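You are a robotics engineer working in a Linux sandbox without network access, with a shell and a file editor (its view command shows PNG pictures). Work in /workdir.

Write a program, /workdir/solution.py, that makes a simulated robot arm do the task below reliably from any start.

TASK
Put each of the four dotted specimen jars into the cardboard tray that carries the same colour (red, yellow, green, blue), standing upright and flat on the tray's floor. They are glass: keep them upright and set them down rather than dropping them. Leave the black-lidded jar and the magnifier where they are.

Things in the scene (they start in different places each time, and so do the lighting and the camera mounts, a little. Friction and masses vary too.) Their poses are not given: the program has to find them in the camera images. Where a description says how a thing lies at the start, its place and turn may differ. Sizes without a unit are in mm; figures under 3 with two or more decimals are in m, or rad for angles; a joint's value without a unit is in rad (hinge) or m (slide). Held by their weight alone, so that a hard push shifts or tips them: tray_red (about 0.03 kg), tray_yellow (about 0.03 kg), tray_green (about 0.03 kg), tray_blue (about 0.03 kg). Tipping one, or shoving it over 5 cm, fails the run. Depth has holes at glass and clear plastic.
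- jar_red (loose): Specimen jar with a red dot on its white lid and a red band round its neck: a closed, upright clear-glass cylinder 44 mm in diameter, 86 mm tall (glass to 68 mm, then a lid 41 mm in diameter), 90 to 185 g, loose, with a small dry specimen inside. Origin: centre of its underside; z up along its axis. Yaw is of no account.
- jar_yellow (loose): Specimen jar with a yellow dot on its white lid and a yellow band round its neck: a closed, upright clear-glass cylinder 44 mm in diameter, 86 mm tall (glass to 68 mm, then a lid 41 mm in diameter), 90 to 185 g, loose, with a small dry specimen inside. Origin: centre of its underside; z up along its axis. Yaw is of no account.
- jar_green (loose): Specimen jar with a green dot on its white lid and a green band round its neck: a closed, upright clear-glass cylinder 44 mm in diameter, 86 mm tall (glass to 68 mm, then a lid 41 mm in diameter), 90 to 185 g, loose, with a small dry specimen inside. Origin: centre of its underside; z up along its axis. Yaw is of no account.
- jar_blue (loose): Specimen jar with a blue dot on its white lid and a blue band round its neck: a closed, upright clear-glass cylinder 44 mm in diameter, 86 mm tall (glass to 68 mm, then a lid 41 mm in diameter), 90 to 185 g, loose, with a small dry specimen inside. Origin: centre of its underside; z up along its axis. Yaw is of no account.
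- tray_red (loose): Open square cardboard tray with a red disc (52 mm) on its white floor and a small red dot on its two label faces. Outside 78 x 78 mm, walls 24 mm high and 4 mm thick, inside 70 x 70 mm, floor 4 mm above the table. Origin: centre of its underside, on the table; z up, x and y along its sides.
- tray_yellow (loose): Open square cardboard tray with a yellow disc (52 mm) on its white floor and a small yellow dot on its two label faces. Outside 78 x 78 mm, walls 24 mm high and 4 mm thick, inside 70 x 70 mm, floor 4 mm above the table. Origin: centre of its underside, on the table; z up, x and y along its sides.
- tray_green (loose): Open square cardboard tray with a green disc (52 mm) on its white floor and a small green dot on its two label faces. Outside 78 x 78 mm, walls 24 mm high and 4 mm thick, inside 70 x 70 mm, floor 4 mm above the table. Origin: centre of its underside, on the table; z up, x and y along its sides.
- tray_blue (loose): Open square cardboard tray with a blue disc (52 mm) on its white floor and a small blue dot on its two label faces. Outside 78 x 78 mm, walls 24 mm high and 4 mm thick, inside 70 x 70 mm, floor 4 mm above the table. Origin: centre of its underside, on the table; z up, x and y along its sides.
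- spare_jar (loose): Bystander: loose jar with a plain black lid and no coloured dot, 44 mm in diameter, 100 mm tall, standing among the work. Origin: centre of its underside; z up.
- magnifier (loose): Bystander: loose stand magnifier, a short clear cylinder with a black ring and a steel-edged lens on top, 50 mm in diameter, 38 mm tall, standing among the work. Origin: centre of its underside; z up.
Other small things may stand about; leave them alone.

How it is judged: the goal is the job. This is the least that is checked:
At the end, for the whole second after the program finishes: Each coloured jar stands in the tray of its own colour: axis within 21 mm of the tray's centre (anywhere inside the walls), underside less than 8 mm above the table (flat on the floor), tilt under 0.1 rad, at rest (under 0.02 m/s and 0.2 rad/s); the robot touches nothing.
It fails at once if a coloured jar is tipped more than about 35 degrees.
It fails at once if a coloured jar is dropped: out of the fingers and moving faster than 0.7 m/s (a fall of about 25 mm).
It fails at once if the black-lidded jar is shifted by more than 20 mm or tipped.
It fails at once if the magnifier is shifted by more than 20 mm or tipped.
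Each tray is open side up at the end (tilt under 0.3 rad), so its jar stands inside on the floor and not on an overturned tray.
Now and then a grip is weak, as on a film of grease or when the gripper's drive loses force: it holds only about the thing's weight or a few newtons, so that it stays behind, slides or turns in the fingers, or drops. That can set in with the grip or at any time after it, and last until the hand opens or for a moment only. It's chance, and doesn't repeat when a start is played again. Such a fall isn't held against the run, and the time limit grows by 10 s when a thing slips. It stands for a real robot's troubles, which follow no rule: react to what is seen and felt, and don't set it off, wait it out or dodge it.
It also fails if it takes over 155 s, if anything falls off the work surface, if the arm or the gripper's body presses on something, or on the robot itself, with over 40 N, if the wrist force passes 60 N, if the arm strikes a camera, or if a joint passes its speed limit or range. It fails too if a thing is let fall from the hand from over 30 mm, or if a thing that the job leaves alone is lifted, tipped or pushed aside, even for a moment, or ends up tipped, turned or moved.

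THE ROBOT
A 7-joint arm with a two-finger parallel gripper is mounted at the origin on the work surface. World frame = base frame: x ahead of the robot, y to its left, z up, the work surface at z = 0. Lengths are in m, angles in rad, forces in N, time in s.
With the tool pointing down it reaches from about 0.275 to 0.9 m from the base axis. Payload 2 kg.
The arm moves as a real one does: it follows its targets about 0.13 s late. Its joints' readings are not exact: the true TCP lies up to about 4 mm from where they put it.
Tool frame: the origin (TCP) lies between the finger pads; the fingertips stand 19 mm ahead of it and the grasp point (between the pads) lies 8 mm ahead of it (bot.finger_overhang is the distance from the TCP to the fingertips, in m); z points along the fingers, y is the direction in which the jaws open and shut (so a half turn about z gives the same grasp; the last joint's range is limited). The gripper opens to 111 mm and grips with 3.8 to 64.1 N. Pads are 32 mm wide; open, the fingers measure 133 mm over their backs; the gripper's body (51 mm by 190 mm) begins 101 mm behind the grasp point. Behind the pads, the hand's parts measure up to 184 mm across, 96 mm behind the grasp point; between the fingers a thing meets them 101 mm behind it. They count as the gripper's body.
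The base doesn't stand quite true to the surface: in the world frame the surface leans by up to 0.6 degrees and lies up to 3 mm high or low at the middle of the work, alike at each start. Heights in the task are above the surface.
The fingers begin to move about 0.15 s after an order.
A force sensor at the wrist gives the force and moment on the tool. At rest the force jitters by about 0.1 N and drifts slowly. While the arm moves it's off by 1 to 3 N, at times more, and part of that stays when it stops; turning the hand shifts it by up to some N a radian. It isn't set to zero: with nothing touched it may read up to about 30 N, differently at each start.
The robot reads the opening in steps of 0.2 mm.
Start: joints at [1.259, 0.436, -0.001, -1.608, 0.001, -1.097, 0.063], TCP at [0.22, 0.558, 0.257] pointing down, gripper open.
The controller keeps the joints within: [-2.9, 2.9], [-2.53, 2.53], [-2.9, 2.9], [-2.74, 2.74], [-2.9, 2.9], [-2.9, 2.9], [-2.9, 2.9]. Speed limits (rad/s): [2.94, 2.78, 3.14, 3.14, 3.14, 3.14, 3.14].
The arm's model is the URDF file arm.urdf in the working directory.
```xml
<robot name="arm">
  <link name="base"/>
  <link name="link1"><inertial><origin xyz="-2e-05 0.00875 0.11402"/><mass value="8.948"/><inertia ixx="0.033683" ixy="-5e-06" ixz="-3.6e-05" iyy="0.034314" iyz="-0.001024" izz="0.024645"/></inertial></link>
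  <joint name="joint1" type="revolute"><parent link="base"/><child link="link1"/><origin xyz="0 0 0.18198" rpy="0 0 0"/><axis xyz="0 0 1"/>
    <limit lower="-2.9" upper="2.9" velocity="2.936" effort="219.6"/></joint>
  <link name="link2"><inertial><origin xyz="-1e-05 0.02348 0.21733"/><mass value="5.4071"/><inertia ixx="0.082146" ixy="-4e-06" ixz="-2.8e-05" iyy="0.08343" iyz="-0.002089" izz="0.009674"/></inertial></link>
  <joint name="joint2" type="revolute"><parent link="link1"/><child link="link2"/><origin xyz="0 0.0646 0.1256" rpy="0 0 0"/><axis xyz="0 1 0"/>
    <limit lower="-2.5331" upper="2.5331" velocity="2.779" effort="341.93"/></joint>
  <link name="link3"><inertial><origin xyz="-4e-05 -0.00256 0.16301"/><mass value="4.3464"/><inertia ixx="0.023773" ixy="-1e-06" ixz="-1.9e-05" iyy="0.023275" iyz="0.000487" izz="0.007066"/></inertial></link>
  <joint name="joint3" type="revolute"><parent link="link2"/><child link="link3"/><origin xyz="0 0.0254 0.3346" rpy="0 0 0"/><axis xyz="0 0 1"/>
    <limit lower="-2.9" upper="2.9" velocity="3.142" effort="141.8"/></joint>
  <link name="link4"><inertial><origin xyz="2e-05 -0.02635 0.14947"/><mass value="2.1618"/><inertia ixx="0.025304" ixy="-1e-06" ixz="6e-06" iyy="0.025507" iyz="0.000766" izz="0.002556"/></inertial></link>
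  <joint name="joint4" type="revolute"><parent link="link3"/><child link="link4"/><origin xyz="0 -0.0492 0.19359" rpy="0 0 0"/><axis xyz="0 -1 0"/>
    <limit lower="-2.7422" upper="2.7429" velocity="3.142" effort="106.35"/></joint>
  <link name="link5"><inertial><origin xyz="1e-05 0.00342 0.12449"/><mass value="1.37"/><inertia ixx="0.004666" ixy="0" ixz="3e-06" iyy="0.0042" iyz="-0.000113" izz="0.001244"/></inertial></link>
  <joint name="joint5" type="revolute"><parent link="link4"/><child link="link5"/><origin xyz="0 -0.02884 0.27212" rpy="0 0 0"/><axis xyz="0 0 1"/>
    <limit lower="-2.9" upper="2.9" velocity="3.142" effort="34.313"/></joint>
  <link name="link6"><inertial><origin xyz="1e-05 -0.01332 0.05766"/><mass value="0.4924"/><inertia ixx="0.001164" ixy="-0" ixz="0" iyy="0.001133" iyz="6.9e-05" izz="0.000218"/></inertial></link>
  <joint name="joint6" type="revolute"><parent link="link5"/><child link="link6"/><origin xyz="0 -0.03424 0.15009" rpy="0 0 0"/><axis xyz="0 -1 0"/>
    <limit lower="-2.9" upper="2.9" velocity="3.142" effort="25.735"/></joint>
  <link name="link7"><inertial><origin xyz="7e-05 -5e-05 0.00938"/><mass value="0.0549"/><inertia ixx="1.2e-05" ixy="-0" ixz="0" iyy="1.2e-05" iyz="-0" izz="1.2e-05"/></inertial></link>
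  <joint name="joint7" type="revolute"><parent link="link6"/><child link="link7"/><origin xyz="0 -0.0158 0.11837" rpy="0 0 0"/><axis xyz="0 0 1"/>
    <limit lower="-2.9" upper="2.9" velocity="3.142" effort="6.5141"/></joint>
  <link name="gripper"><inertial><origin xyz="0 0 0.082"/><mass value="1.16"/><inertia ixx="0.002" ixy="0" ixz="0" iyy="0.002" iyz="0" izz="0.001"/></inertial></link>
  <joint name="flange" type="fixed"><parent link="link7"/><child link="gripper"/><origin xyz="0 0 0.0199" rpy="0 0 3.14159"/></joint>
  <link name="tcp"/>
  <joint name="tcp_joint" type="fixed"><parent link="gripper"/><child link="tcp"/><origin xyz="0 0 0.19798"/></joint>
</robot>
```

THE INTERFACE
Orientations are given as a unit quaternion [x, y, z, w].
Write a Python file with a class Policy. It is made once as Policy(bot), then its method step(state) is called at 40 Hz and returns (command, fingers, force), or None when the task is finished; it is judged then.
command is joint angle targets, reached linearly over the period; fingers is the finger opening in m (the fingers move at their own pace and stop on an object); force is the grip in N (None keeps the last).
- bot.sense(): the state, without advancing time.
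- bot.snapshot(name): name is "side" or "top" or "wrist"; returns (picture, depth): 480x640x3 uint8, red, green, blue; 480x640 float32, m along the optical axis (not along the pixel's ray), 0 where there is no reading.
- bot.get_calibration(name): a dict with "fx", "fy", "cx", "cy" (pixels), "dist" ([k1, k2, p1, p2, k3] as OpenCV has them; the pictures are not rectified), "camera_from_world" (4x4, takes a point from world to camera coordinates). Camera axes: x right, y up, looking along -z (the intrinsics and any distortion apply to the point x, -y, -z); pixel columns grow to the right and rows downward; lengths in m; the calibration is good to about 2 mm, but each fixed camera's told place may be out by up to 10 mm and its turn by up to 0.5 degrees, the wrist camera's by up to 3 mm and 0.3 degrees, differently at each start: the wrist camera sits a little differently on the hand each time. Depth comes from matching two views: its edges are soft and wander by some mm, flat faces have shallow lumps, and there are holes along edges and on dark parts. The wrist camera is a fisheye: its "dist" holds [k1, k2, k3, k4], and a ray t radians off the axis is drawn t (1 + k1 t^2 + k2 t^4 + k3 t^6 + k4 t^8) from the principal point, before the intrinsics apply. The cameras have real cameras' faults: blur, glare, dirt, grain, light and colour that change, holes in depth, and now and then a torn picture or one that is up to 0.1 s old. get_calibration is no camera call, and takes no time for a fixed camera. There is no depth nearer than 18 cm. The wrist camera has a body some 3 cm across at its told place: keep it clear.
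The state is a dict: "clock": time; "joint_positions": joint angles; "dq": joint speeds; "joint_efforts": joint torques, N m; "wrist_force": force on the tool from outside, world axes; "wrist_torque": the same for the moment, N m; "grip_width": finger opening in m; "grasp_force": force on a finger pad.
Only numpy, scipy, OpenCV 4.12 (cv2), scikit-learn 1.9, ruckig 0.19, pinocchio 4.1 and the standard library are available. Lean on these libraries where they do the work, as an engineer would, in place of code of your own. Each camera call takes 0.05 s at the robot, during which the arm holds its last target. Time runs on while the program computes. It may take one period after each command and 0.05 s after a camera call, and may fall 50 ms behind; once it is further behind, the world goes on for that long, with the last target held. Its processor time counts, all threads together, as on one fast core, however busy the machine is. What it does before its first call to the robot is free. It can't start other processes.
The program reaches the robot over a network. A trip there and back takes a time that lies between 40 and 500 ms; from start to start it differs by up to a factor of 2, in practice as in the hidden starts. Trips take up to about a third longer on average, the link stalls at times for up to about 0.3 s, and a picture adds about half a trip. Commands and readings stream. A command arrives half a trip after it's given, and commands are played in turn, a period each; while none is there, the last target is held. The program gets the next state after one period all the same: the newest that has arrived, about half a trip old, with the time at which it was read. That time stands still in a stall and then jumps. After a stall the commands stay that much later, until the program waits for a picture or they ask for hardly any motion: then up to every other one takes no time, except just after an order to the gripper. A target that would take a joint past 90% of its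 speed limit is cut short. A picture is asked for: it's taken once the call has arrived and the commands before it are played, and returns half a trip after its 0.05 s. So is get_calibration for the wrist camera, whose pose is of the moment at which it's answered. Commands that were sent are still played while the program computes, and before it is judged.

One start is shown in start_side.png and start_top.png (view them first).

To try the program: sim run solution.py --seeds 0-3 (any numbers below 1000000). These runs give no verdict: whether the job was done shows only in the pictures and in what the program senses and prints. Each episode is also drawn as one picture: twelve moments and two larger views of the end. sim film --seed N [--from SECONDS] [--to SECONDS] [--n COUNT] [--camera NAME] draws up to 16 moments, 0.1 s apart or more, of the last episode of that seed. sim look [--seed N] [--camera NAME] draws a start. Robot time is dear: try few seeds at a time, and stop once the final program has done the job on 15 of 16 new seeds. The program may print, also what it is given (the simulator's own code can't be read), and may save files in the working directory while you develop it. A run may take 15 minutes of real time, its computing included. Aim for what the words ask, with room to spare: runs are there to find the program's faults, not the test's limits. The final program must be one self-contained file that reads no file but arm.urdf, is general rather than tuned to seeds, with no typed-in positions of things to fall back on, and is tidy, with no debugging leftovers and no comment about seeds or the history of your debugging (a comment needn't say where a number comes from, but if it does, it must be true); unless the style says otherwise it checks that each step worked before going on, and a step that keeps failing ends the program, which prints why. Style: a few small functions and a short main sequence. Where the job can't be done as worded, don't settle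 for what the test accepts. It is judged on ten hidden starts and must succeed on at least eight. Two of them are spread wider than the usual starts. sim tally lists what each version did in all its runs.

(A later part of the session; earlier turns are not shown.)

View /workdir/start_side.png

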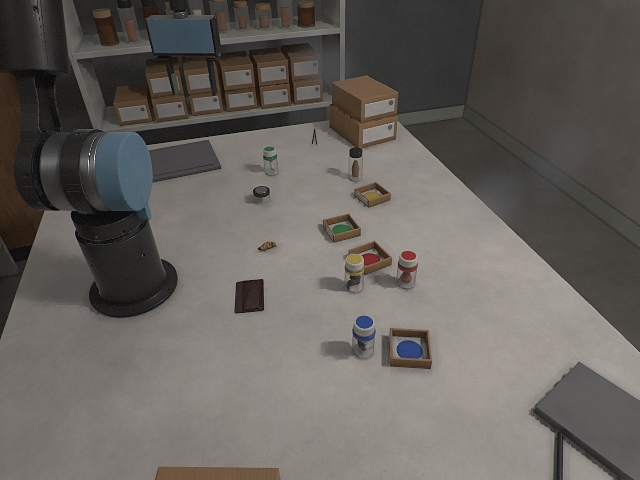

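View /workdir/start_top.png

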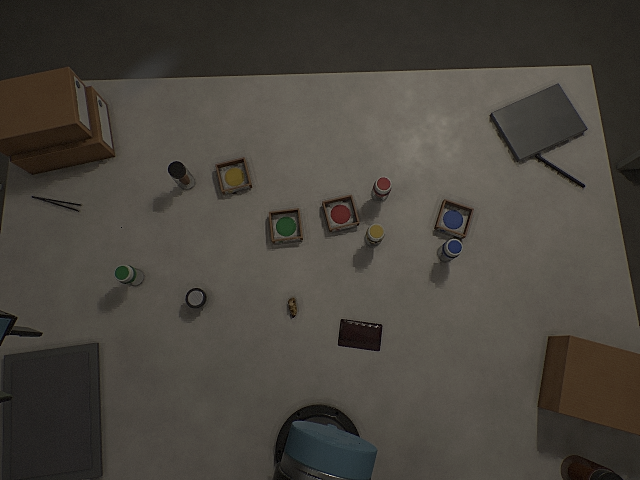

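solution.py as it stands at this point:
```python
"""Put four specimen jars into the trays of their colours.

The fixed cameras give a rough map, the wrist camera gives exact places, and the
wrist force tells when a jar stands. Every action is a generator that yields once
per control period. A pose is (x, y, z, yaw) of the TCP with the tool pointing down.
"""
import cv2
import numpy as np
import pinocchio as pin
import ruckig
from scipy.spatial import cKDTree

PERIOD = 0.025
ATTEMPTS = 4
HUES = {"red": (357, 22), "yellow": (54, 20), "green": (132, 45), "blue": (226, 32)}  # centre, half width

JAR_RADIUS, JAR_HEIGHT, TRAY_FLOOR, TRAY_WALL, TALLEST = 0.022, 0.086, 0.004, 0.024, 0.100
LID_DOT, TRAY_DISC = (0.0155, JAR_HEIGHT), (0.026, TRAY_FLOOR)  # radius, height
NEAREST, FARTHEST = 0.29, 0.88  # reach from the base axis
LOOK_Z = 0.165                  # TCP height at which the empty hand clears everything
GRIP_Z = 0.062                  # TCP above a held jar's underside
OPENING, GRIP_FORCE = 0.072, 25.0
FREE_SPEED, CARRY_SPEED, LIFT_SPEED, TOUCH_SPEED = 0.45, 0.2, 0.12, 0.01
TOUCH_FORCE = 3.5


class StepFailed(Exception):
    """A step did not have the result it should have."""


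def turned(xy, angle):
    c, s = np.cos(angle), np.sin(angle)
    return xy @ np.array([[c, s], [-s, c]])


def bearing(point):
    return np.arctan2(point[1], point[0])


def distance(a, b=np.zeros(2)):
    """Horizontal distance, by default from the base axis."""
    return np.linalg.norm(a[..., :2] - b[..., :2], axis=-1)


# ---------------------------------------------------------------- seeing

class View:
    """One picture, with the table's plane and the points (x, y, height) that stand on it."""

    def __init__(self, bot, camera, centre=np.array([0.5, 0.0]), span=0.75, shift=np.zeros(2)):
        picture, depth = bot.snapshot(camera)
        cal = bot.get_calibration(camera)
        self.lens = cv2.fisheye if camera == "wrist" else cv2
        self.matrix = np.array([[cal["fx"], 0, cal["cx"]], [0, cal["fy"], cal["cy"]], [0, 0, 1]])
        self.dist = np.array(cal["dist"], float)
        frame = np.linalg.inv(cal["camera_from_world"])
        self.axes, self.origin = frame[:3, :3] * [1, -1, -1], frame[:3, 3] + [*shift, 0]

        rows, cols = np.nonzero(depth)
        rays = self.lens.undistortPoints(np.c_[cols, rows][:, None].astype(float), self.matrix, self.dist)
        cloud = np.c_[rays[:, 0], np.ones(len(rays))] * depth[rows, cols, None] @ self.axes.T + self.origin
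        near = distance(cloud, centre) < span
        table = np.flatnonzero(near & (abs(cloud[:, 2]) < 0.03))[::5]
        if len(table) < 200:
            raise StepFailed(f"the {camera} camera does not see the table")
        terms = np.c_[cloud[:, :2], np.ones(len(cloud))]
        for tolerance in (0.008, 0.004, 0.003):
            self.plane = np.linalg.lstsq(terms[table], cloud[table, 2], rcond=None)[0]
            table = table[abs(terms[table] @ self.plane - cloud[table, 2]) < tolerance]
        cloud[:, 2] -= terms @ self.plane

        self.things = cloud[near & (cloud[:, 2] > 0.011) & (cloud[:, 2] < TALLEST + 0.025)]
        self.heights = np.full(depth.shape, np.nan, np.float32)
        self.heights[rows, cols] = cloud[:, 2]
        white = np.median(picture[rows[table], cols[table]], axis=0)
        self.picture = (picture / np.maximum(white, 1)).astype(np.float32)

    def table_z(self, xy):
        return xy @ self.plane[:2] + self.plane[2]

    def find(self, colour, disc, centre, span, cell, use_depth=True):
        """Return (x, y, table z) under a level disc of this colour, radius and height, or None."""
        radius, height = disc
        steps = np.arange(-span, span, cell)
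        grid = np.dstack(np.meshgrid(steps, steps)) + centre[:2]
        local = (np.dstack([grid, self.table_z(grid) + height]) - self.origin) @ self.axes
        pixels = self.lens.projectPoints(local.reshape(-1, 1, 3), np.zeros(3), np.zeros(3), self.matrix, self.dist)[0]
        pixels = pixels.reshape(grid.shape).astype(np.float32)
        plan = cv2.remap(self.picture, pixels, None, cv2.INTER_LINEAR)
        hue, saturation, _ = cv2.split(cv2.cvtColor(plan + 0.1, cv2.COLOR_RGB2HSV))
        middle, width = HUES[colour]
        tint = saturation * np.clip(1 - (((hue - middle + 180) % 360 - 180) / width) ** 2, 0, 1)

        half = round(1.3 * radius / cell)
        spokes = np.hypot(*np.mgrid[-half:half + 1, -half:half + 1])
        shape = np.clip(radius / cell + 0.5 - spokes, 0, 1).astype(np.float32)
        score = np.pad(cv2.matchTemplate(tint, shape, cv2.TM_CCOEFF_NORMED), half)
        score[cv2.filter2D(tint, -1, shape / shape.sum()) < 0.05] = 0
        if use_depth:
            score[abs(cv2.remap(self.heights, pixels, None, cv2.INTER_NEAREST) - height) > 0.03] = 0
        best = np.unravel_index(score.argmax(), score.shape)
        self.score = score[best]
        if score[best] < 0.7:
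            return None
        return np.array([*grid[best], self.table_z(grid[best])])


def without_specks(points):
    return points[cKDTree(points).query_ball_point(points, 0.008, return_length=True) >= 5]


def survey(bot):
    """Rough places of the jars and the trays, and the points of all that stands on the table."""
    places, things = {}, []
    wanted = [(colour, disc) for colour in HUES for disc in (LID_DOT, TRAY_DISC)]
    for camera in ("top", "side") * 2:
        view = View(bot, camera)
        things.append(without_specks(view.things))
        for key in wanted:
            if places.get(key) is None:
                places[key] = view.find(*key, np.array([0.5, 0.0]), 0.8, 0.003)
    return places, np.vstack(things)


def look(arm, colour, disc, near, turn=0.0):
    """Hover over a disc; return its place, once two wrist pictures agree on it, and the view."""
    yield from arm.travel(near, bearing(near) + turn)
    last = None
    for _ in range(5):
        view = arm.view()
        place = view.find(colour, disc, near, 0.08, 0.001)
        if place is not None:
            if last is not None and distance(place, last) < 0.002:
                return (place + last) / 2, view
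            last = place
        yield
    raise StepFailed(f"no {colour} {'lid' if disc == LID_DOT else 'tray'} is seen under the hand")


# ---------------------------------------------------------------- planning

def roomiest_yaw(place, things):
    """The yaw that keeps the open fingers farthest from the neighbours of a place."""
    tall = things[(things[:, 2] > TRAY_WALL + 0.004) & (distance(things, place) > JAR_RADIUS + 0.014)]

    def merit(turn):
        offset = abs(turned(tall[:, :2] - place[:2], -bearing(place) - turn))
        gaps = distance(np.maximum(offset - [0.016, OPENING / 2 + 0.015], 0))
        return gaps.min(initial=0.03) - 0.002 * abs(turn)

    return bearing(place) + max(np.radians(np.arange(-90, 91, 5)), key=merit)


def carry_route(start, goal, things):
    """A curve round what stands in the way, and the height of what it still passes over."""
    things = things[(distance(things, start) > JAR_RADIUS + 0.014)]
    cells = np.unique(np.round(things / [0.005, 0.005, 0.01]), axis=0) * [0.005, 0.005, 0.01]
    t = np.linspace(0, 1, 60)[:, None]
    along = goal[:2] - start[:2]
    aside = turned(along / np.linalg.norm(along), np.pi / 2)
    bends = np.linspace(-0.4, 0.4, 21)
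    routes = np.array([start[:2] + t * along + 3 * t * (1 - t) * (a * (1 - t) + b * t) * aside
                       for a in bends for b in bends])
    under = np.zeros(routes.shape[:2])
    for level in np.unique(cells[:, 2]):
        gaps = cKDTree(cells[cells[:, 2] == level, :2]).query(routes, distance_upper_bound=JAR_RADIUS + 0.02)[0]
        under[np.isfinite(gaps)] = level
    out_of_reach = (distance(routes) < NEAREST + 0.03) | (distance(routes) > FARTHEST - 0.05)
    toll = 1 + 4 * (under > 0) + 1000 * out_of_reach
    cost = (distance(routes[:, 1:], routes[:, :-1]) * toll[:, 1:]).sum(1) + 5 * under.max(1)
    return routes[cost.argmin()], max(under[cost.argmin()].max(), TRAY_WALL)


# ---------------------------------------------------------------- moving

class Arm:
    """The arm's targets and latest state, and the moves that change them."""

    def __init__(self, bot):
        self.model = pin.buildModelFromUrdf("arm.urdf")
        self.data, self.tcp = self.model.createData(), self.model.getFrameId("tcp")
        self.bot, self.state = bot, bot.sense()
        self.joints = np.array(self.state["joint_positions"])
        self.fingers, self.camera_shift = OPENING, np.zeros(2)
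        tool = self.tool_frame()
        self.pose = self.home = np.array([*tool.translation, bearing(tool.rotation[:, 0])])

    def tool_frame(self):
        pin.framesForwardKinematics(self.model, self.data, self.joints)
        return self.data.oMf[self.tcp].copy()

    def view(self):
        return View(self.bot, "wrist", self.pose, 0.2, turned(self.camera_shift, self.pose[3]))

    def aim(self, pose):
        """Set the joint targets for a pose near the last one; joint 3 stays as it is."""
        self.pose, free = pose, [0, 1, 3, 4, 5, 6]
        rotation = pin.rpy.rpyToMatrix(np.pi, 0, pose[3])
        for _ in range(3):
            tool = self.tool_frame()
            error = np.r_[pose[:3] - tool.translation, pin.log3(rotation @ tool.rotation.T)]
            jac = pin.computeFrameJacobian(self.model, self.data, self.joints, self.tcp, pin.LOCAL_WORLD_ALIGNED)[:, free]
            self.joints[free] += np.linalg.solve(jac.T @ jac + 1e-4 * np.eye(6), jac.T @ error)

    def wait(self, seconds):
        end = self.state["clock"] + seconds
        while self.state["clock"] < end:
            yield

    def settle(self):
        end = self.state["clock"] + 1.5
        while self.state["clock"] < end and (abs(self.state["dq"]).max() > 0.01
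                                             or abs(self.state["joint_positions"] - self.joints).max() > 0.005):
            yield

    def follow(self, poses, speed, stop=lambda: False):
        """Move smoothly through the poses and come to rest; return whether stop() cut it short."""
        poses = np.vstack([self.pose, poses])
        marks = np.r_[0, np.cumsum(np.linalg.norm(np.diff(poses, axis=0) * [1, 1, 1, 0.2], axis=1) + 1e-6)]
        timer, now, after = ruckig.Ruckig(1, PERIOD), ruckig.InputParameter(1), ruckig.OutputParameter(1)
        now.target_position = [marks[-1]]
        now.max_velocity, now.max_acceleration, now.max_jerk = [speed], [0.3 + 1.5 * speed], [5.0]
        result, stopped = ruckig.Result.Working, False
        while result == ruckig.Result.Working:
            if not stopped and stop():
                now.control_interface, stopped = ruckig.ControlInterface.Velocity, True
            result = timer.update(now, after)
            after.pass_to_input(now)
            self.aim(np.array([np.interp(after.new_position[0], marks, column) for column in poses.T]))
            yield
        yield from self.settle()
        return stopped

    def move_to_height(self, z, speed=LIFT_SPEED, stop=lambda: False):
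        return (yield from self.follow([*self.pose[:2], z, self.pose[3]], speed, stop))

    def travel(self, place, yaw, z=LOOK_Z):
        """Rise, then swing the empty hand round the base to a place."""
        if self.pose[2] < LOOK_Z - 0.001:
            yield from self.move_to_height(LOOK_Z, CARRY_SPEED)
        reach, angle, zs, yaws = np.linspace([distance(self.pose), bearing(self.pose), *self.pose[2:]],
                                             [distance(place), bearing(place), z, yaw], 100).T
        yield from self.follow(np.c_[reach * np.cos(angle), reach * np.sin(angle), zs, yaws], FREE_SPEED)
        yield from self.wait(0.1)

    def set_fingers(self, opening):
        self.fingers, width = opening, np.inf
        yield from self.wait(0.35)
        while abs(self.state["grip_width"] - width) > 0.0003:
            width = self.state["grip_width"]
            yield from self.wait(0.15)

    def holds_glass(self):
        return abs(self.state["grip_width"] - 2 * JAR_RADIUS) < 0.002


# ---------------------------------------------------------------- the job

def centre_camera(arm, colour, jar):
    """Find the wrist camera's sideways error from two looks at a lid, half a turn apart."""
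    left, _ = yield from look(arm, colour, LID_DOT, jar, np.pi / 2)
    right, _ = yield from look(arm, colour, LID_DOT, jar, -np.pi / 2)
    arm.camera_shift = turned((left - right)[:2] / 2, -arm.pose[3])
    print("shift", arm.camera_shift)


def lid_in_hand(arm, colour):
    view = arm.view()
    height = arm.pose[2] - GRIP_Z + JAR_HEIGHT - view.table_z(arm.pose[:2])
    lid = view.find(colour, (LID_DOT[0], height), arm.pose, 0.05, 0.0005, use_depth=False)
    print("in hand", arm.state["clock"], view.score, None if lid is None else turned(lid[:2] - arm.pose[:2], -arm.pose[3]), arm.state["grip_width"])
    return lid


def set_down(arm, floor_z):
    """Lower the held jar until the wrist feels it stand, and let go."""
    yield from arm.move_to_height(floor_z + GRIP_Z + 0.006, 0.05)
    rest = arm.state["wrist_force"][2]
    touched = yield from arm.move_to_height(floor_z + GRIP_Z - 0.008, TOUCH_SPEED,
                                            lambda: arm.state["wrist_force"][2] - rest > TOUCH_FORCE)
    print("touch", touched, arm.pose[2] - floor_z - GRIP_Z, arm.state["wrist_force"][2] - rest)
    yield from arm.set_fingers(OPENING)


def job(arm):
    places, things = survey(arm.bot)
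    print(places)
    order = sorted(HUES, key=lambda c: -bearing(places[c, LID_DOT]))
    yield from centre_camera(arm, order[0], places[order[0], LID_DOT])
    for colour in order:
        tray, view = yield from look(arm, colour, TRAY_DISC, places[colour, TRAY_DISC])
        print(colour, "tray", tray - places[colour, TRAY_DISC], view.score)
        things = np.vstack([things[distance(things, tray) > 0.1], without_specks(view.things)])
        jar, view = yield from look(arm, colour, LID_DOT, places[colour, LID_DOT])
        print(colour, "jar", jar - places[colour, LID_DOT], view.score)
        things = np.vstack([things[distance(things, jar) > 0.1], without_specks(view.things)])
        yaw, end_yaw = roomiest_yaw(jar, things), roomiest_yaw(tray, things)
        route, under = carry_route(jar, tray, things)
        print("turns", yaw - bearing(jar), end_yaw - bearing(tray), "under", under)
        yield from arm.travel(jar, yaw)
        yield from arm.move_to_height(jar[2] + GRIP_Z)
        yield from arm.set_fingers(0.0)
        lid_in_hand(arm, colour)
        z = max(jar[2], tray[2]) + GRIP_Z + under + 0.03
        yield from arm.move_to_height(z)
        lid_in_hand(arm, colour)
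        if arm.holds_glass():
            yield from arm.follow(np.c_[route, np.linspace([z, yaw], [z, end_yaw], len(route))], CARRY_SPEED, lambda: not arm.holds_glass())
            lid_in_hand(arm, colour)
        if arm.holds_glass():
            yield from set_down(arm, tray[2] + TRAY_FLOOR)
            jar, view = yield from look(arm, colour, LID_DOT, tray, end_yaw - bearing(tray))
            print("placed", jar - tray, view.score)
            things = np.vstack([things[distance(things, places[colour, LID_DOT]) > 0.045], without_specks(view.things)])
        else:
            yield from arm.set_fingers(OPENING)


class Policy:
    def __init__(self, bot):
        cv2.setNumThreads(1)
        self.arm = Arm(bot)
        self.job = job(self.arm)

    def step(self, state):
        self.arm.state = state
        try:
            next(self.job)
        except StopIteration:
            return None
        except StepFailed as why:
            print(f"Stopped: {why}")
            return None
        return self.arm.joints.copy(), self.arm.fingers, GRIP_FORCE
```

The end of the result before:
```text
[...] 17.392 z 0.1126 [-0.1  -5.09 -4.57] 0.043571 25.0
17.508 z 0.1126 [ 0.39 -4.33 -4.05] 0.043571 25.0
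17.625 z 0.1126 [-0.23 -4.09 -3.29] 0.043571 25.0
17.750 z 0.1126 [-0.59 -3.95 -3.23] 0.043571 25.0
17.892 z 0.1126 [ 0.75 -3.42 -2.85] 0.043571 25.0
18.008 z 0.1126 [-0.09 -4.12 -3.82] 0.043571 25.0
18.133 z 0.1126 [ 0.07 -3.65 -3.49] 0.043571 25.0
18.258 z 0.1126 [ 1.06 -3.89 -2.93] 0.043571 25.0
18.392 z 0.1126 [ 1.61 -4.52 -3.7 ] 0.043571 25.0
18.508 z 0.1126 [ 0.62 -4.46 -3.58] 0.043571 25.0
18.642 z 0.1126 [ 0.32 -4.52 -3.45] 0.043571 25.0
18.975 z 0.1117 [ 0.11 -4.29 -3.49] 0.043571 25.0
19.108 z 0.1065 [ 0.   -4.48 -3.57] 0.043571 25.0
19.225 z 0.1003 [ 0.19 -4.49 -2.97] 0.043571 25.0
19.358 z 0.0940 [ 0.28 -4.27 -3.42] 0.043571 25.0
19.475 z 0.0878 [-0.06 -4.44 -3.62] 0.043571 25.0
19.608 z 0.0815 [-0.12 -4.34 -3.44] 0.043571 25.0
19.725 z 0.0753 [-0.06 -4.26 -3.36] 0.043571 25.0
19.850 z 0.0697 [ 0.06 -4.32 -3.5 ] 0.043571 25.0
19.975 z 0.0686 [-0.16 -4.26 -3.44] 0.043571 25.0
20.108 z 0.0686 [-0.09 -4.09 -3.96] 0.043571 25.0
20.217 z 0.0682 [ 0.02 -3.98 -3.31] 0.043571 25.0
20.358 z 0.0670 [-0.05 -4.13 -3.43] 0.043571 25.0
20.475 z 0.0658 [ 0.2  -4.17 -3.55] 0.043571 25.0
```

```bash
cd /workdir; rm data/run*; cat > edit.py <<'E'
s=open('solution.py').read()
def between(a,b,new):
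    global s
    i=s.index(a);j=s.index(b,i);s=s[:i]+new+s[j:]
between('OPENING, GRIP_FORCE','\n\nclass StepFailed','''CLEARANCE = 0.03                # under a carried jar
SLIP = 0.005                    # a held jar that has moved this far has slipped
CENTRED = 0.009                 # a jar this near its tray's centre is home
OPENING = 0.072
FIRM_GRIP, LIGHT_GRIP, TOUCH_FORCE = 18.0, 6.0, 1.5
FREE_SPEED, CARRY_SPEED, LIFT_SPEED, LOWER_SPEED, TOUCH_SPEED = 0.45, 0.2, 0.12, 0.05, 0.003
''')
s=s.replace('''NEAREST, FARTHEST =''','''MIDDLE, SPAN = np.array([0.5, 0.0]), 0.85  # the part of the table that is searched
NEAREST, FARTHEST =''')
s=s.replace('centre=np.array([0.5, 0.0]), span=0.75,','centre, span,')
between('    def find(','# ---------------------------------------------------------------- planning','''    def find(self, disc, centre, span, cell, height_tolerance):
        """Match level discs of one radius and height; return {colour: (score, (x, y, table z))}."""
        radius, height = disc
        steps = np.arange(-span, span, cell)
        grid = np.dstack(np.meshgrid(steps, steps)) + centre[:2]
        table = np.dstack([grid, self.table_z(grid)])
        local = (table.reshape(-1, 1, 3) + [0, 0, height] - self.origin) @ self.axes
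        pixels = self.lens.projectPoints(local, np.zeros(3), np.zeros(3), self.matrix, self.dist)[0]
        pixels = pixels.reshape(grid.shape).astype(np.float32)
        plan = cv2.remap(self.picture, pixels, None, cv2.INTER_LINEAR)
        hue, saturation, _ = cv2.split(cv2.cvtColor(plan + 0.1, cv2.COLOR_RGB2HSV))
        off_level = abs(cv2.remap(self.heights, pixels, None, cv2.INTER_NEAREST) - height) > height_tolerance

        half = round(1.3 * radius / cell)
        spokes = np.hypot(*np.mgrid[-half:half + 1, -half:half + 1])
        shape = np.clip(radius / cell + 0.5 - spokes, 0, 1).astype(np.float32)
        found = {}
        for colour, (middle, width) in HUES.items():
            tint = saturation * np.clip(1 - (((hue - middle + 180) % 360 - 180) / width) ** 2, 0, 1)
            score = np.pad(cv2.matchTemplate(tint, shape, cv2.TM_CCOEFF_NORMED), half)
            score[off_level | (cv2.filter2D(tint, -1, shape / shape.sum()) < 0.05)] = 0
            best = np.unravel_index(score.argmax(), score.shape)
            if score[best] > 0.7:
                found[colour] = score[best], table[best].copy()
        return found


class Scene:
    """A rough map from the fixed cameras: places by (colour, disc), and points on all else."""

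    def __init__(self, bot):
        self.places, self.others, scores = {}, np.empty((0, 3)), {}
        for camera in ("top", "side"):
            view = View(bot, camera, MIDDLE, SPAN)
            found = {(colour, disc): match for disc in (LID_DOT, TRAY_DISC)
                     for colour, match in view.find(disc, MIDDLE, SPAN, 0.003, 0.03).items()}
            offsets = [self.places[key] - found[key][1] for key in found if key in self.places]
            offset = np.median(offsets or [np.zeros(3)], axis=0) * [1, 1, 0]
            for key, (score, place) in found.items():
                if score > scores.get(key, 0):
                    scores[key], self.places[key] = score, place + offset
            solid = cKDTree(view.things).query_ball_point(view.things, 0.008, return_length=True) >= 6
            self.others = np.vstack([self.others, view.things[solid] + offset])
        for (_, disc), place in self.places.items():
            if disc == LID_DOT:
                self.others = self.others[distance(self.others, place) > 2 * JAR_RADIUS]

    def place(self, colour, disc):
        if (colour, disc) not in self.places:
            raise StepFailed(f"the fixed cameras see no {colour} {NAMES[disc]}")
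        return self.places[colour, disc]

    def shift(self, offset):
        for points in (self.others, *self.places.values()):
            points[..., :2] += offset[:2]

    def obstacles(self, colour):
        """Points (x, y, height) on everything but the jar of this colour."""
        angles = np.radians(np.arange(0, 360, 15))
        ring = np.c_[np.cos(angles), np.sin(angles), np.ones(len(angles))]
        sizes = {LID_DOT: [JAR_RADIUS, JAR_RADIUS, JAR_HEIGHT], TRAY_DISC: [TRAY_RADIUS, TRAY_RADIUS, TRAY_WALL]}
        return np.vstack([self.others] + [ring * sizes[key[1]] + place * [1, 1, 0]
                                          for key, place in self.places.items() if key != (colour, LID_DOT)])


def look(arm, colour, disc, near, turn=0.0):
    """Hover over a disc and return its place once two wrist pictures agree on it."""
    yield from arm.travel(near, bearing(near) + turn)
    last = None
    for _ in range(5):
        found = arm.view().find(disc, near, 0.08, 0.001, 0.015)
        if colour in found:
            place = found[colour][1]
            if last is not None and distance(place, last) < 0.002:
                return (place + last) / 2
            last = place
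        yield
    raise StepFailed(f"the wrist camera sees no {colour} {NAMES[disc]}")


def locate(arm, scene, colour, disc, turn=0.0):
    """Return the exact place of a jar or tray, and line the map up with it."""
    rough = scene.place(colour, disc)
    try:
        place = yield from look(arm, colour, disc, rough, turn)
    except StepFailed:  # glare, shadows and neighbours fall differently from another side
        place = yield from look(arm, colour, disc, rough, turn - np.copysign(np.pi / 2, turn))
    scene.shift(place - rough)
    return place


def lid_sag(arm, colour):
    """How far below the TCP the line of sight to the held jar's lid passes the tool's axis."""
    for _ in range(2):
        view = arm.view()
        matches = []
        for height in arm.pose[2] - view.table_z(arm.pose[:2]) + JAR_HEIGHT - GRIP_Z - np.array([0, 0.015, 0.03]):
            found = view.find((LID_DOT[0], height), arm.pose, 0.04, 0.0005, np.inf)
            if colour in found:
                matches.append((found[colour][0], *(found[colour][1] + [0, 0, height])))
        if matches:
            sight, to_tcp = max(matches)[1:] - view.origin, arm.pose[:3] - view.origin
            return to_tcp[2] - sight[2] * distance(to_tcp) / distance(sight)
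    return np.nan


''')
s=s.replace('''things[(things[:, 2] > TRAY_WALL + 0.004) & (distance(things, place) > JAR_RADIUS + 0.014)]''','things[things[:, 2] > TRAY_WALL + 0.004]')
s=s.replace('def roomiest_yaw','def roomiest_turn').replace('The yaw that keeps the open fingers farthest from the neighbours of a place.','The yaw, counted from the bearing of a place, that keeps the open fingers clear of its neighbours.').replace('return bearing(place) + max(','return max(')
s=s.replace('''    things = things[(distance(things, start) > JAR_RADIUS + 0.014)]\n''','')
s=s.replace('A curve round what stands in the way, and the height of what it still passes over.','A curve round what stands in the way, and the height of what each of its points still passes over.')
s=s.replace('max(under[cost.argmin()].max(), TRAY_WALL)','under[cost.argmin()]')
s=s.replace('[0.005, 0.005, 0.01]), axis=0) * [0.005, 0.005, 0.01]','0.008), axis=0) * 0.008')
s=s.replace('self.fingers, self.camera_shift = OPENING, np.zeros(2)','self.fingers, self.force, self.camera_shift = OPENING, LIGHT_GRIP, np.zeros(2)')
between('    def holds_glass','class Policy','''    def holds_jar(self):
        return self.fingers == 0 and self.state["grip_width"] > JAR_RADIUS

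    def grips_glass(self):
        """Whether the pads still press on the glass, which is wider than the lid."""
        return abs(self.state["grip_width"] - 2 * JAR_RADIUS) < 0.002 and self.state["grasp_force"] > LIGHT_GRIP / 2


# ---------------------------------------------------------------- the job

def centre_camera(arm, colour, jar):
    """Find the wrist camera's sideways error from two looks at a lid, half a turn apart."""
    left = yield from look(arm, colour, LID_DOT, jar, np.pi / 2)
    right = yield from look(arm, colour, LID_DOT, jar, -np.pi / 2)
    arm.camera_shift += turned((left - right)[:2] / 2, -arm.pose[3])


def pick_up(arm, colour, jar, yaw, z):
    """Grip a jar by its glass and lift it to TCP height z; return its lid's sag as gripped."""
    yield from arm.travel(jar, yaw)
    rest = arm.state["wrist_force"][2]
    if (yield from arm.move_to_height(jar[2] + GRIP_Z, stop=lambda: arm.state["wrist_force"][2] > rest + 8)):
        raise StepFailed("the fingers met something on the way down")
    yield from arm.set_fingers(0.0)
    if not arm.holds_jar():
        raise StepFailed("the fingers closed on nothing")
    arm.force = FIRM_GRIP
    yield from arm.wait(0.2)
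    sag = lid_sag(arm, colour)
    yield from arm.move_to_height(z, stop=lambda: not arm.grips_glass())
    slip = abs(lid_sag(arm, colour) - sag)
    if not (arm.grips_glass() and slip < SLIP):
        yield from set_down(arm, jar[2], slip)
        raise StepFailed("it slipped as it was lifted")
    return sag


def set_down(arm, floor_z, slip):
    """Lower the jar, if it is still held, until the wrist feels it stand; then let go."""
    if arm.holds_jar():
        slip = np.fmin(slip, JAR_HEIGHT / 2)  # an unseen lid may hang at the very fingertips
        yield from arm.move_to_height(min(arm.pose[2], floor_z + GRIP_Z + slip + 0.003), LOWER_SPEED)
        arm.force = LIGHT_GRIP  # the pads then slide before the glass is pressed hard
        yield from arm.wait(0.2)
        rest = arm.state["wrist_force"][2]
        yield from arm.move_to_height(floor_z + GRIP_Z - 0.004, TOUCH_SPEED,
                                      lambda: arm.state["wrist_force"][2] > rest + TOUCH_FORCE or not arm.holds_jar())
    yield from arm.set_fingers(OPENING)


def transfer(arm, colour, jar, tray, turns, obstacles):
    """Carry a jar low to its tray; if the grip gives, stand it on the nearest free spot instead."""
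    route, under = carry_route(jar, tray, obstacles)
    z = max(jar[2], tray[2]) + max(under.max(), TRAY_WALL) + CLEARANCE + GRIP_Z
    poses = np.c_[route, np.linspace([z, bearing(jar) + turns[0]], [z, bearing(tray) + turns[1]], len(route))]
    floors = np.linspace(jar[2], tray[2], len(route))
    floors[-1] += TRAY_FLOOR
    sag = yield from pick_up(arm, colour, jar, poses[0, 3], z)
    spot = last = len(route) - 1
    if (yield from arm.follow(poses, CARRY_SPEED, lambda: not arm.grips_glass())):
        if not arm.holds_jar():
            raise StepFailed("it slipped out of the fingers")
        here = distance(route, arm.pose).argmin()
        spot = min([0, last, *np.flatnonzero(under == 0)], key=lambda i: abs(i - here))
        yield from arm.follow(poses[here:spot + 1] if spot >= here else poses[spot:here][::-1], LIFT_SPEED)
    yield from set_down(arm, floors[spot], abs(lid_sag(arm, colour) - sag))
    if spot != last:
        raise StepFailed("the grip gave way, so it was set down early")


def deliver(arm, scene, trays, colour):
    """Bring one jar home and see it stand there. trays keeps the places of the trays seen closely."""
    rough = scene.place(colour, LID_DOT)
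    if not trays:
        yield from centre_camera(arm, colour, rough)
    if colour not in trays or distance(rough, trays[colour]) > TRAY_RADIUS + JAR_RADIUS:  # else it hides the disc
        trays[colour] = yield from locate(arm, scene, colour, TRAY_DISC)
    tray = trays[colour]
    turns = [roomiest_turn(place, scene.obstacles(colour)) for place in (scene.place(colour, LID_DOT), tray)]
    jar = yield from locate(arm, scene, colour, LID_DOT, turns[0])
    if distance(jar, tray) > CENTRED:
        yield from transfer(arm, colour, jar, tray, turns, scene.obstacles(colour))
        jar = yield from look(arm, colour, LID_DOT, tray, turns[1])
    if distance(jar, tray) > CENTRED:
        raise StepFailed("it does not stand in the middle of its tray")
    scene.places[colour, LID_DOT] = jar
    print(f"The {colour} jar stands {1000 * distance(jar, tray):.0f} mm from the centre of its tray.")


def job(arm):
    tries_left, trays, scene = dict.fromkeys(HUES, ATTEMPTS), {}, Scene(arm.bot)
    while tries_left:
        seen = [colour for colour in tries_left if (colour, LID_DOT) in scene.places]
        colour = min(seen, key=lambda c: distance(scene.place(c, LID_DOT), arm.pose), default=min(tries_left))
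        try:
            yield from deliver(arm, scene, trays, colour)
            del tries_left[colour]
        except StepFailed as why:
            tries_left[colour] -= 1
            if not tries_left[colour]:
                raise StepFailed(f"the {colour} jar failed {ATTEMPTS} times, last because {why}")
            print(f"Trying the {colour} jar again: {why}.")
            yield from arm.set_fingers(OPENING)
            yield from arm.travel(arm.home, arm.home[3], arm.home[2])
            scene = Scene(arm.bot)


''')
s=s.replace('self.arm.fingers, GRIP_FORCE','self.arm.fingers, self.arm.force')
s=s.replace('''JAR_RADIUS, JAR_HEIGHT, TRAY_FLOOR, TRAY_WALL, TALLEST = 0.022, 0.086, 0.004, 0.024, 0.100
''','''JAR_RADIUS, JAR_HEIGHT, TALLEST = 0.022, 0.086, 0.100
TRAY_RADIUS, TRAY_FLOOR, TRAY_WALL = 0.05, 0.004, 0.024
''').replace('''# radius, height
''','''# radius, height
NAMES = {LID_DOT: "jar standing", TRAY_DISC: "tray"}
''')
open('solution.py','w').write(s)
E
python edit.py
python - <<'E'
s=open('/workdir/tail.txt').read()
s=s.replace("[n,r[0],r[1],None","[n,cv2.imencode('.jpg',r[0],[1,97,cv2.IMWRITE_JPEG_SAMPLING_FACTOR,cv2.IMWRITE_JPEG_SAMPLING_FACTOR_444])[1],cv2.imencode('.png',np.clip(r[1]*5000,0,65535).astype('uint16'))[1],None")
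s+='''
_ls=lid_sag; _sags=[]
def lid_sag(arm,c):
    r=_ls(arm,c); _sags.append('%.1fs:%.1f'%(arm.state['clock'],r*1000)); return r
_sd=set_down
def set_down(arm,f,sl):
    r=arm.state['wrist_force'][2]; m=0
    for _ in _sd(arm,f,sl):
        m=max(m,arm.state['wrist_force'][2]-r); yield
    print('  sags',*_sags,'| down %.1f mm, %.1f N'%(1000*(arm.pose[2]-f-GRIP_Z),m)); _sags.clear()
_cr=carry_route; _routes=[]
def carry_route(*a):
    r=_cr(*a); _routes.append(([x.copy() for x in a],r)); _sags.append('under%.0f'%(1000*r[1].max())); return r
'''
s=s.replace("(s.log,s.b.shots)","(s.log,s.b.shots,_routes)")
open('/workdir/tail.txt','w').write(s)
E
cat solution.py tail.txt > dev.py; sim run dev.py --seeds 2-5
```

```text
seed 2: ran (77.15 s, 2.9 s of it while the program computed)
  peaks (forces smoothed over 0.04 s; joint_speed as a share of its limit): {'wrist_N': 11.44, 'joint_speed': 0.72}
  printed:
      sags under24 14.6s:-22.8 15.9s:-22.8 19.1s:-24.1 | down -0.8 mm, 9.9 N
    The yellow jar stands 1 mm from the centre of its tray.
      sags under24 32.8s:-22.1 34.1s:-22.1 36.8s:-23.1 | down -0.6 mm, 8.4 N
    The red jar stands 1 mm from the centre of its tray.
      sags under24 50.4s:-23.6 51.7s:-24.9 53.5s:-23.2 | down -0.8 mm, 9.4 N
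    The blue jar stands 1 mm from the centre of its tray.
      sags under24 66.3s:-24.6 67.6s:-25.9 69.6s:-25.5 | down -0.7 mm, 13.6 N
    The green jar stands 1 mm from the centre of its tray.
    data/run_93069.pkl
seed 3: ran (79.13 s, 3.06 s of it while the program computed)
  peaks (forces smoothed over 0.04 s; joint_speed as a share of its limit): {'wrist_N': 11.36, 'joint_speed': 0.72}
  printed:
      sags under24 15.5s:-24.0 16.9s:-24.7 20.2s:-24.9 | down -0.6 mm, 8.5 N
    The blue jar stands 2 mm from the centre of its tray.
      sags under24 33.2s:-23.0 34.6s:-23.1 36.4s:-23.7 | down -0.8 mm, 10.4 N
    The red jar stands 1 mm from the centre of its tray.
      sags under24 49.7s:-23.2 51.0s:-24.5 53.8s:-24.0 | down -0.8 mm, 13.0 N
    The green jar stands 1 mm from the centre of its tray.
      sags under24 67.9s:-22.9 69.3s:-22.9 71.5s:-23.6 | down -0.8 mm, 9.4 N
    The yellow jar stands 1 mm from the centre of its tray.
    data/run_63222.pkl
seed 4: ran (82.23 s, 3.02 s of it while the program computed)
  peaks (forces smoothed over 0.04 s; joint_speed as a share of its limit): {'wrist_N': 10.91, 'joint_speed': 0.72}
  printed:
      sags under24 15.3s:-23.4 16.8s:-23.4 19.9s:-24.0 | down -0.8 mm, 12.0 N
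    The green jar stands 2 mm from the centre of its tray.
      sags under24 34.3s:-23.1 35.7s:-24.0 38.6s:-24.0 | down -0.9 mm, 8.8 N
    The blue jar stands 1 mm from the centre of its tray.
      sags under24 52.8s:-23.1 54.2s:-23.0 55.8s:-23.1 | down -1.1 mm, 10.6 N
    The yellow jar stands 1 mm from the centre of its tray.
      sags under24 70.1s:-24.2 71.7s:-24.2 74.3s:-24.6 | down -0.8 mm, 9.7 N
    The red jar stands 1 mm from the centre of its tray.
    data/run_72065.pkl
seed 5: ran (79.62 s, 3.06 s of it while the program computed)
  peaks (forces smoothed over 0.04 s; joint_speed as a share of its limit): {'wrist_N': 11.92, 'joint_speed': 0.72}
  printed:
      sags under24 14.0s:-24.0 15.4s:-24.0 17.5s:-23.9 | down -0.9 mm, 10.2 N
    The green jar stands 2 mm from the centre of its tray.
      sags under24 31.2s:-22.6 32.4s:-22.6 36.9s:-22.6 | down -0.9 mm, 6.1 N
    The red jar stands 0 mm from the centre of its tray.
      sags under24 51.7s:-23.6 53.0s:-23.6 57.4s:-23.7 | down -0.8 mm, 7.3 N
    The blue jar stands 2 mm from the centre of its tray.
      sags under24 69.5s:-24.0 70.8s:-24.5 72.3s:-24.0 | down -1.0 mm, 13.9 N
    The yellow jar stands 1 mm from the centre of its tray.
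    data/run_21379.pkl
seed 2 drawn, picture: /workdir/pics/film_7_2.png
seed 3 drawn, picture: /workdir/pics/film_7_3.png
seed 4 drawn, picture: /workdir/pics/film_7_4.png
seed 5 drawn, picture: /workdir/pics/film_7_5.png
4 run
```

```bash
cd /workdir; cat > t4.py <<'E'
import pickle,glob,sys,os,cv2,numpy as np,solution as S
np.set_printoptions(precision=2,suppress=True,linewidth=200)
class B:
    def __init__(s,sh): s.it=iter(sh)
    def snapshot(s,n):
        s.c=next(s.it); return cv2.imdecode(s.c[1],1),cv2.imdecode(s.c[2],-1).astype('float32')/5000
    def get_calibration(s,n): return s.c[3]
if __name__=='__main__':
  rows=[]
  for f in sorted(glob.glob('data/run*'),key=os.path.getmtime):
    log,sh,routes=pickle.load(open(f,'rb'));b=B(sh);o=[f]
    for n in('top','side'):
        v=S.View(b,n,S.MIDDLE,S.SPAN);o+=[n,np.array([v.find(d,S.MIDDLE,S.SPAN,.003,.03).get(c,[0])[0] for d in(S.LID_DOT,S.TRAY_DISC) for c in S.HUES])]
        t=v.things;t=t[(t[:,2]>.094)&(t[:,2]<.106)&(S.distance(t)<.8)&(S.distance(t)>.3)&(abs(np.arctan2(t[:,1],t[:,0]))<1.05)];o+=[len(t)]
    P=np.array(list(S.Scene(B(sh)).places.values()));print(*o,'r',S.distance(P).min().round(2),S.distance(P).max().round(2),'az',abs(np.arctan2(P[:,1],P[:,0])).max().round(2))
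    row=[]
    for (a,g,th),(r,u) in routes[:4]:
        im=np.full((360,480,3),255,'uint8');px=lambda p:(int(240-p[1]*400),int(360-p[0]*400))
        for p in th[th[:,2].argsort()]: cv2.circle(im,px(p),1,(0,0,255) if p[2]>.05 else (0,160,0) if p[2]>.028 else (200,150,150),-1)
        for p in r: cv2.circle(im,px(p),9,(0,0,0),1)
        row.append(im)
    if len(row)==4: rows.append(np.hstack(row))
  cv2.imwrite('m.png',np.vstack(rows[-4:]))
E
python t4.py
```

View /workdir/m.png

```text
data/run_21379.pkl top [0.93 0.96 0.97 0.96 0.98 0.96 0.96 0.98] 113 side [0.98 0.93 0.94 0.95 0.   0.77 0.8  0.91] 178 r 0.46 0.71 az 0.69
data/run_93069.pkl top [0.95 0.94 0.95 0.96 0.98 0.94 0.94 0.98] 89 side [0.97 0.95 0.97 0.98 0.76 0.79 0.91 0.89] 90 r 0.43 0.68 az 0.72
data/run_63222.pkl top [0.96 0.96 0.98 0.97 0.96 0.91 0.97 0.9 ] 153 side [0.96 0.94 0.98 0.92 0.82 0.   0.87 0.72] 261 r 0.47 0.72 az 0.7
data/run_72065.pkl top [0.95 0.95 0.94 0.96 0.96 0.98 0.96 0.98] 133 side [0.96 0.94 0.9  0.94 0.94 0.77 0.76 0.  ] 198 r 0.44 0.7 az 0.9
```

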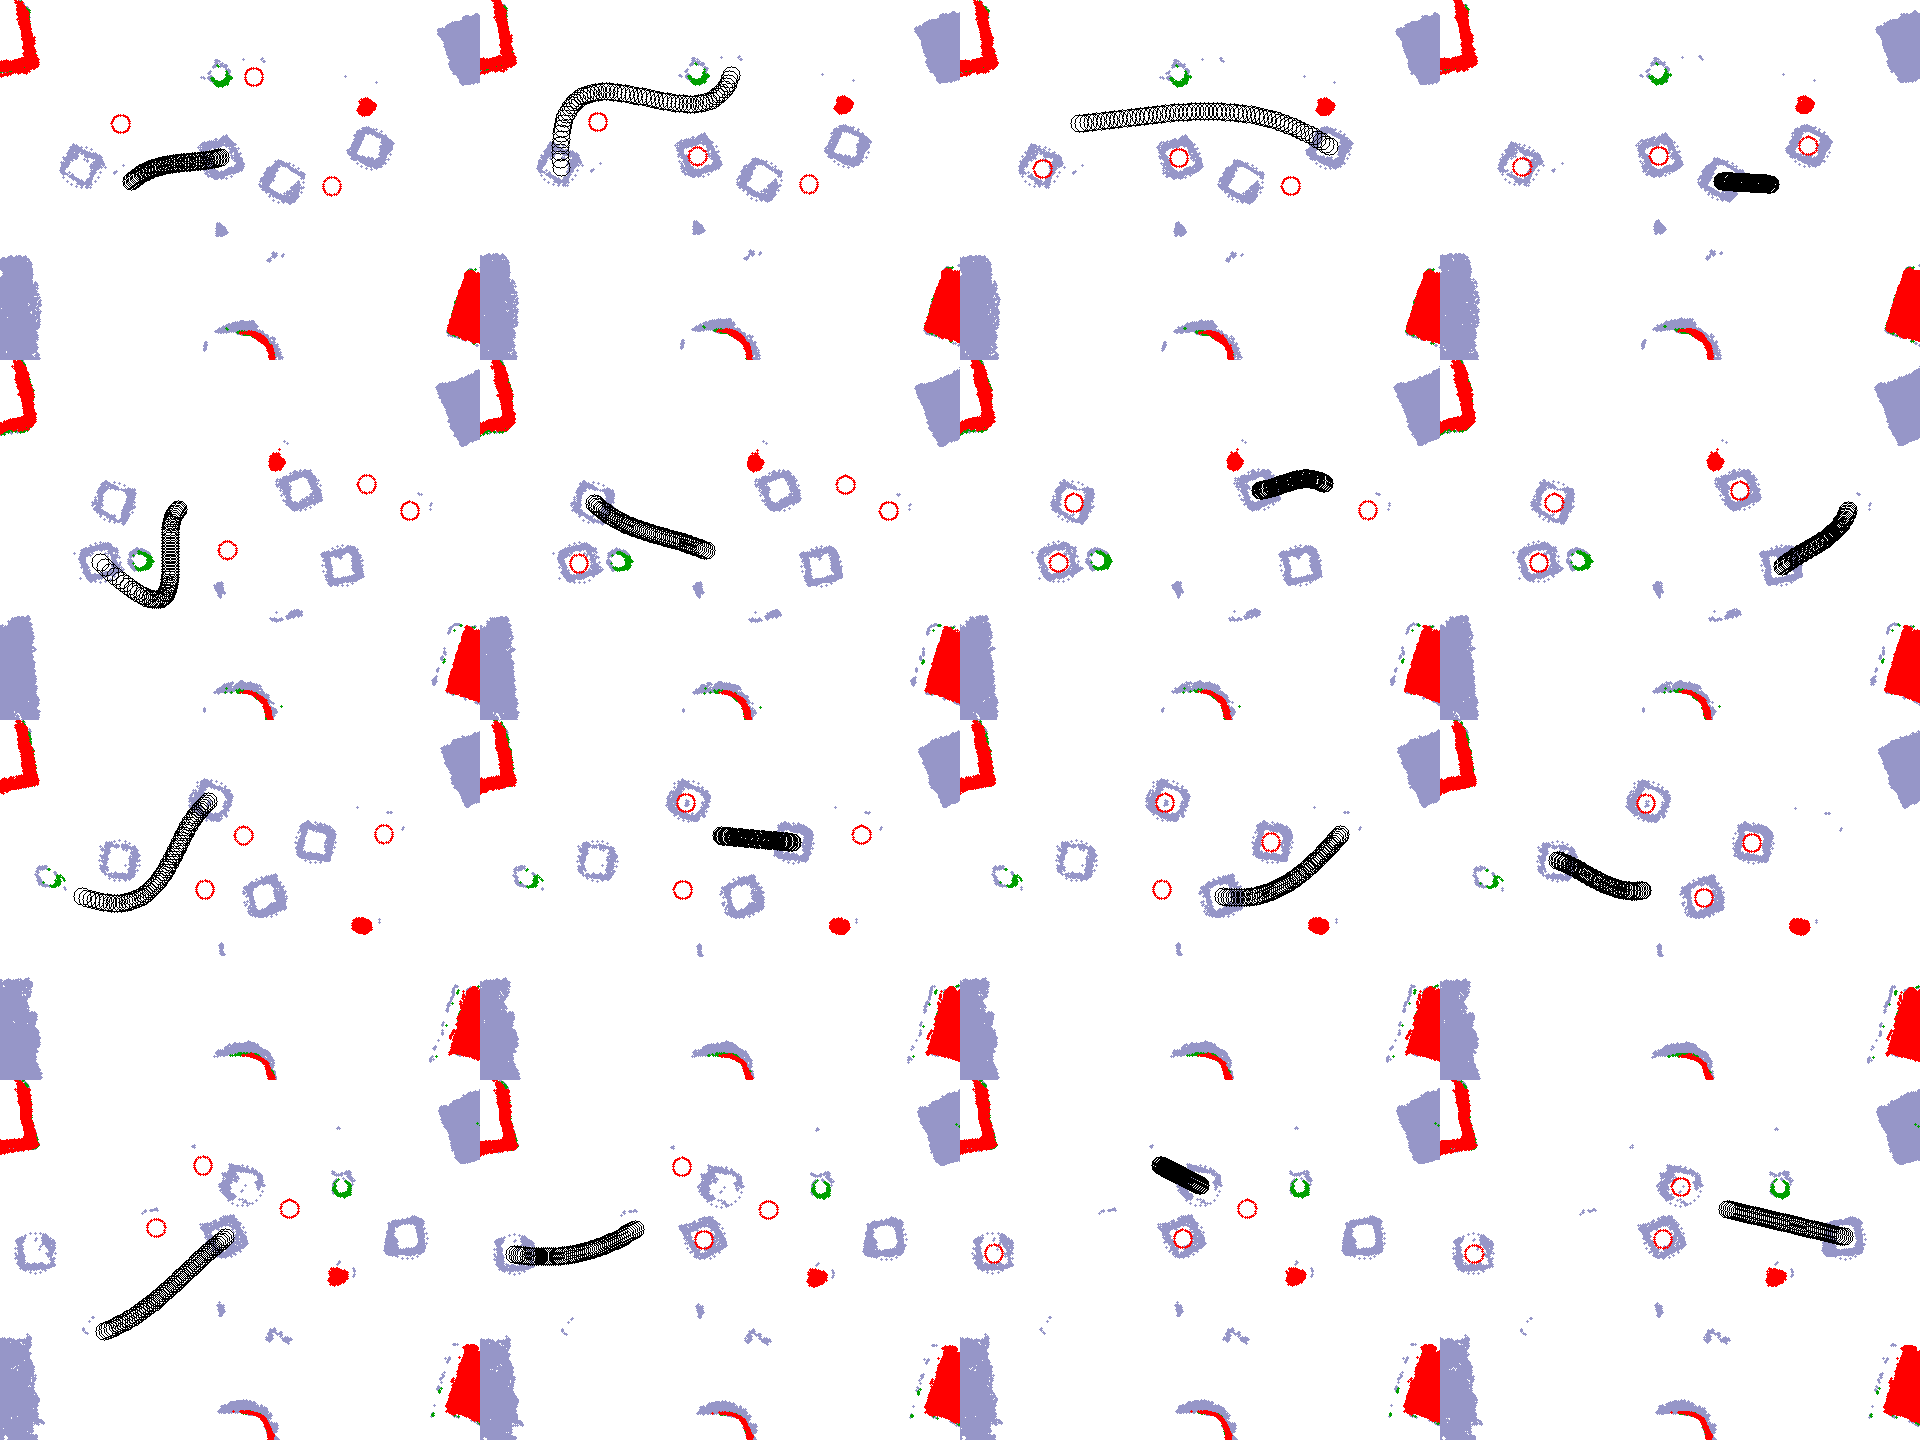

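```bash
cd /workdir; cat > edit.py <<'E'
s=open('solution.py').read()
def rep(a,b):
    global s
    assert s.count(a)==1,a
    s=s.replace(a,b)
rep('''    under = np.zeros(routes.shape[:2])
''','''    under, beside = np.zeros((2, *routes.shape[:2]))
''')
rep('''distance_upper_bound=JAR_RADIUS + 0.02)[0]
        under[np.isfinite(gaps)] = level
''','''distance_upper_bound=0.07)[0]
        berth = 0.055 if level > JAR_HEIGHT + 0.005 else 0.042  # the tallest things reach up to the fingers
        under[gaps < berth] = beside[np.isfinite(gaps)] = level
''')
rep('4 * (under > 0) +','4 * (under > 0) + 30 * beside +')
rep('''    if not (arm.grips_glass() and slip < SLIP):''','''    if slip > SLIP or not arm.grips_glass():''')
rep('''    def travel(self''','''    def lower_until(self, z, speed, force):
        """Go down to z at most; return whether something pushed back with this force first."""
        rest = self.state["wrist_force"][2]
        return (yield from self.move_to_height(min(z, self.pose[2]), speed,
                                               lambda: self.state["wrist_force"][2] > rest + force))

    def travel(self''')
rep('''    rest = arm.state["wrist_force"][2]
    if (yield from arm.move_to_height(jar[2] + GRIP_Z, stop=lambda: arm.state["wrist_force"][2] > rest + 8)):''','''    if (yield from arm.lower_until(jar[2] + GRIP_Z, LIFT_SPEED, BUMP_FORCE)):''')
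i=s.index('        slip = np.fmin');j=s.index('    yield from arm.set_fingers(OPENING)',i)
s=s[:i]+'''        if np.isnan(slip):  # the lid was not seen: allow for all the slip that the opening permits
            slip = 0.025 if arm.grips_glass() else JAR_HEIGHT / 2
        arm.force = LIGHT_GRIP  # the pads then slide before the glass is pressed hard
        if not (yield from arm.lower_until(floor_z + GRIP_Z + 1.1 * slip + 0.003, LOWER_SPEED, BUMP_FORCE)):
            yield from arm.wait(0.2)
            yield from arm.lower_until(floor_z + GRIP_Z - 0.004, TOUCH_SPEED, TOUCH_FORCE)
'''+s[j:]
rep('FIRM_GRIP, LIGHT_GRIP, TOUCH_FORCE = 18.0, 6.0, 1.5','FIRM_GRIP, LIGHT_GRIP, TOUCH_FORCE, BUMP_FORCE = 18.0, 6.0, 1.5, 7.0')
rep('''    yield from arm.set_fingers(0.0)
''','''    arm.force = LIGHT_GRIP
    yield from arm.set_fingers(0.0)
''')
open('solution.py','w').write(s)
E
python edit.py; cat solution.py tail.txt > dev.py; cp dev.py fault.py; cat >> fault.py <<'E'
_P2=Policy
class Policy(_P2):
    n=0; k=0; was=1; p0=None
    def step(s,st):
        r=_P2.step(s,st)
        if r is None: return r
        q,f,F=r; a=s.arm
        if f==0 and s.was: s.n+=1; s.k=0; s.p0=a.pose.copy()
        s.was=f
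        if f==0:
            if s.n==1 and a.pose[2]>s.p0[2]+1e-5:      # stays behind
                s.k+=1
                if s.k<13: f=.047
            if s.n==3 and distance(a.pose,s.p0)>.07:   # falls in mid-carry
                s.k+=1
                if s.k<8: f=.047
            if s.n==5 and distance(a.pose,s.p0)>.05:   # slides for a moment
                s.k+=1
                if s.k<4: f=.0445
        return q,f,F
E
sim run fault.py --seeds 6-7
```

```text
seed 6: ran (129.56 s, 9.16 s of it while the program computed)
  peaks (forces smoothed over 0.04 s; joint_speed as a share of its limit): {'wrist_N': 13.72, 'joint_speed': 0.72}
  printed:
      sags under24 16.4s:-24.0 17.7s:-4.3 | down 19.1 mm, 16.5 N
    Trying the red jar again: it slipped as it was lifted.
      sags under24 37.0s:-22.8 38.5s:-23.1 43.4s:-24.0 | down -0.8 mm, 8.9 N
    The red jar stands 2 mm from the centre of its tray.
    Trying the blue jar again: it slipped out of the fingers.
      sags under24 56.3s:-22.9 57.7s:-20.3 under24 73.5s:-23.1 74.9s:-22.8 77.4s:-23.5 | down -0.7 mm, 8.1 N
    The yellow jar stands 1 mm from the centre of its tray.
      sags under24 91.1s:-23.5 92.5s:-24.3 95.0s:-6.7 | down 20.0 mm, 14.1 N
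    Trying the green jar again: the grip gave way, so it was set down early.
      sags under24 111.9s:-22.2 113.3s:-23.1 116.7s:-23.2 | down -0.8 mm, 7.8 N
    The green jar stands 1 mm from the centre of its tray.
    Trying the blue jar again: the fixed cameras see no blue jar standing.
    Trying the blue jar again: the fixed cameras see no blue jar standing.
    Stopped: the blue jar failed 4 times, last because the fixed cameras see no blue jar standing
    data/run_20818.pkl
seed 7: ran (147.97 s, 7.04 s of it while the program computed)
  peaks (forces smoothed over 0.04 s; joint_speed as a share of its limit): {'wrist_N': 8.85, 'joint_speed': 0.72}
  printed:
      sags under24 16.7s:-23.5 17.9s:-2.1 | down 20.5 mm, 7.7 N
    Trying the green jar again: it slipped as it was lifted.
      sags under24 36.7s:-24.0 38.0s:-24.0 43.1s:-24.0 | down -0.6 mm, 9.8 N
    The green jar stands 2 mm from the centre of its tray.
    Trying the yellow jar again: it slipped out of the fingers.
      sags under24 58.8s:-23.3 60.1s:-23.3 under24 76.9s:-24.0 78.2s:-24.0 80.9s:-24.0 | down -0.8 mm, 8.6 N
    The blue jar stands 1 mm from the centre of its tray.
      sags under24 93.6s:-24.0 94.9s:-24.0 96.7s:-7.3 | down 17.6 mm, 8.6 N
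    Trying the red jar again: the grip gave way, so it was set down early.
      sags under24 114.8s:-24.0 116.2s:-24.9 117.7s:-24.9 | down -0.7 mm, 8.3 N
    The red jar stands 2 mm from the centre of its tray.
      sags under24 133.3s:-23.1 134.6s:-23.1 140.7s:-23.2 | down -0.5 mm, 7.2 N
    The yellow jar stands 0 mm from the centre of its tray.
    data/run_80549.pkl
seed 6 drawn, picture: /workdir/pics/film_9_6.png
seed 7 drawn, picture: /workdir/pics/film_9_7.png
2 run
```

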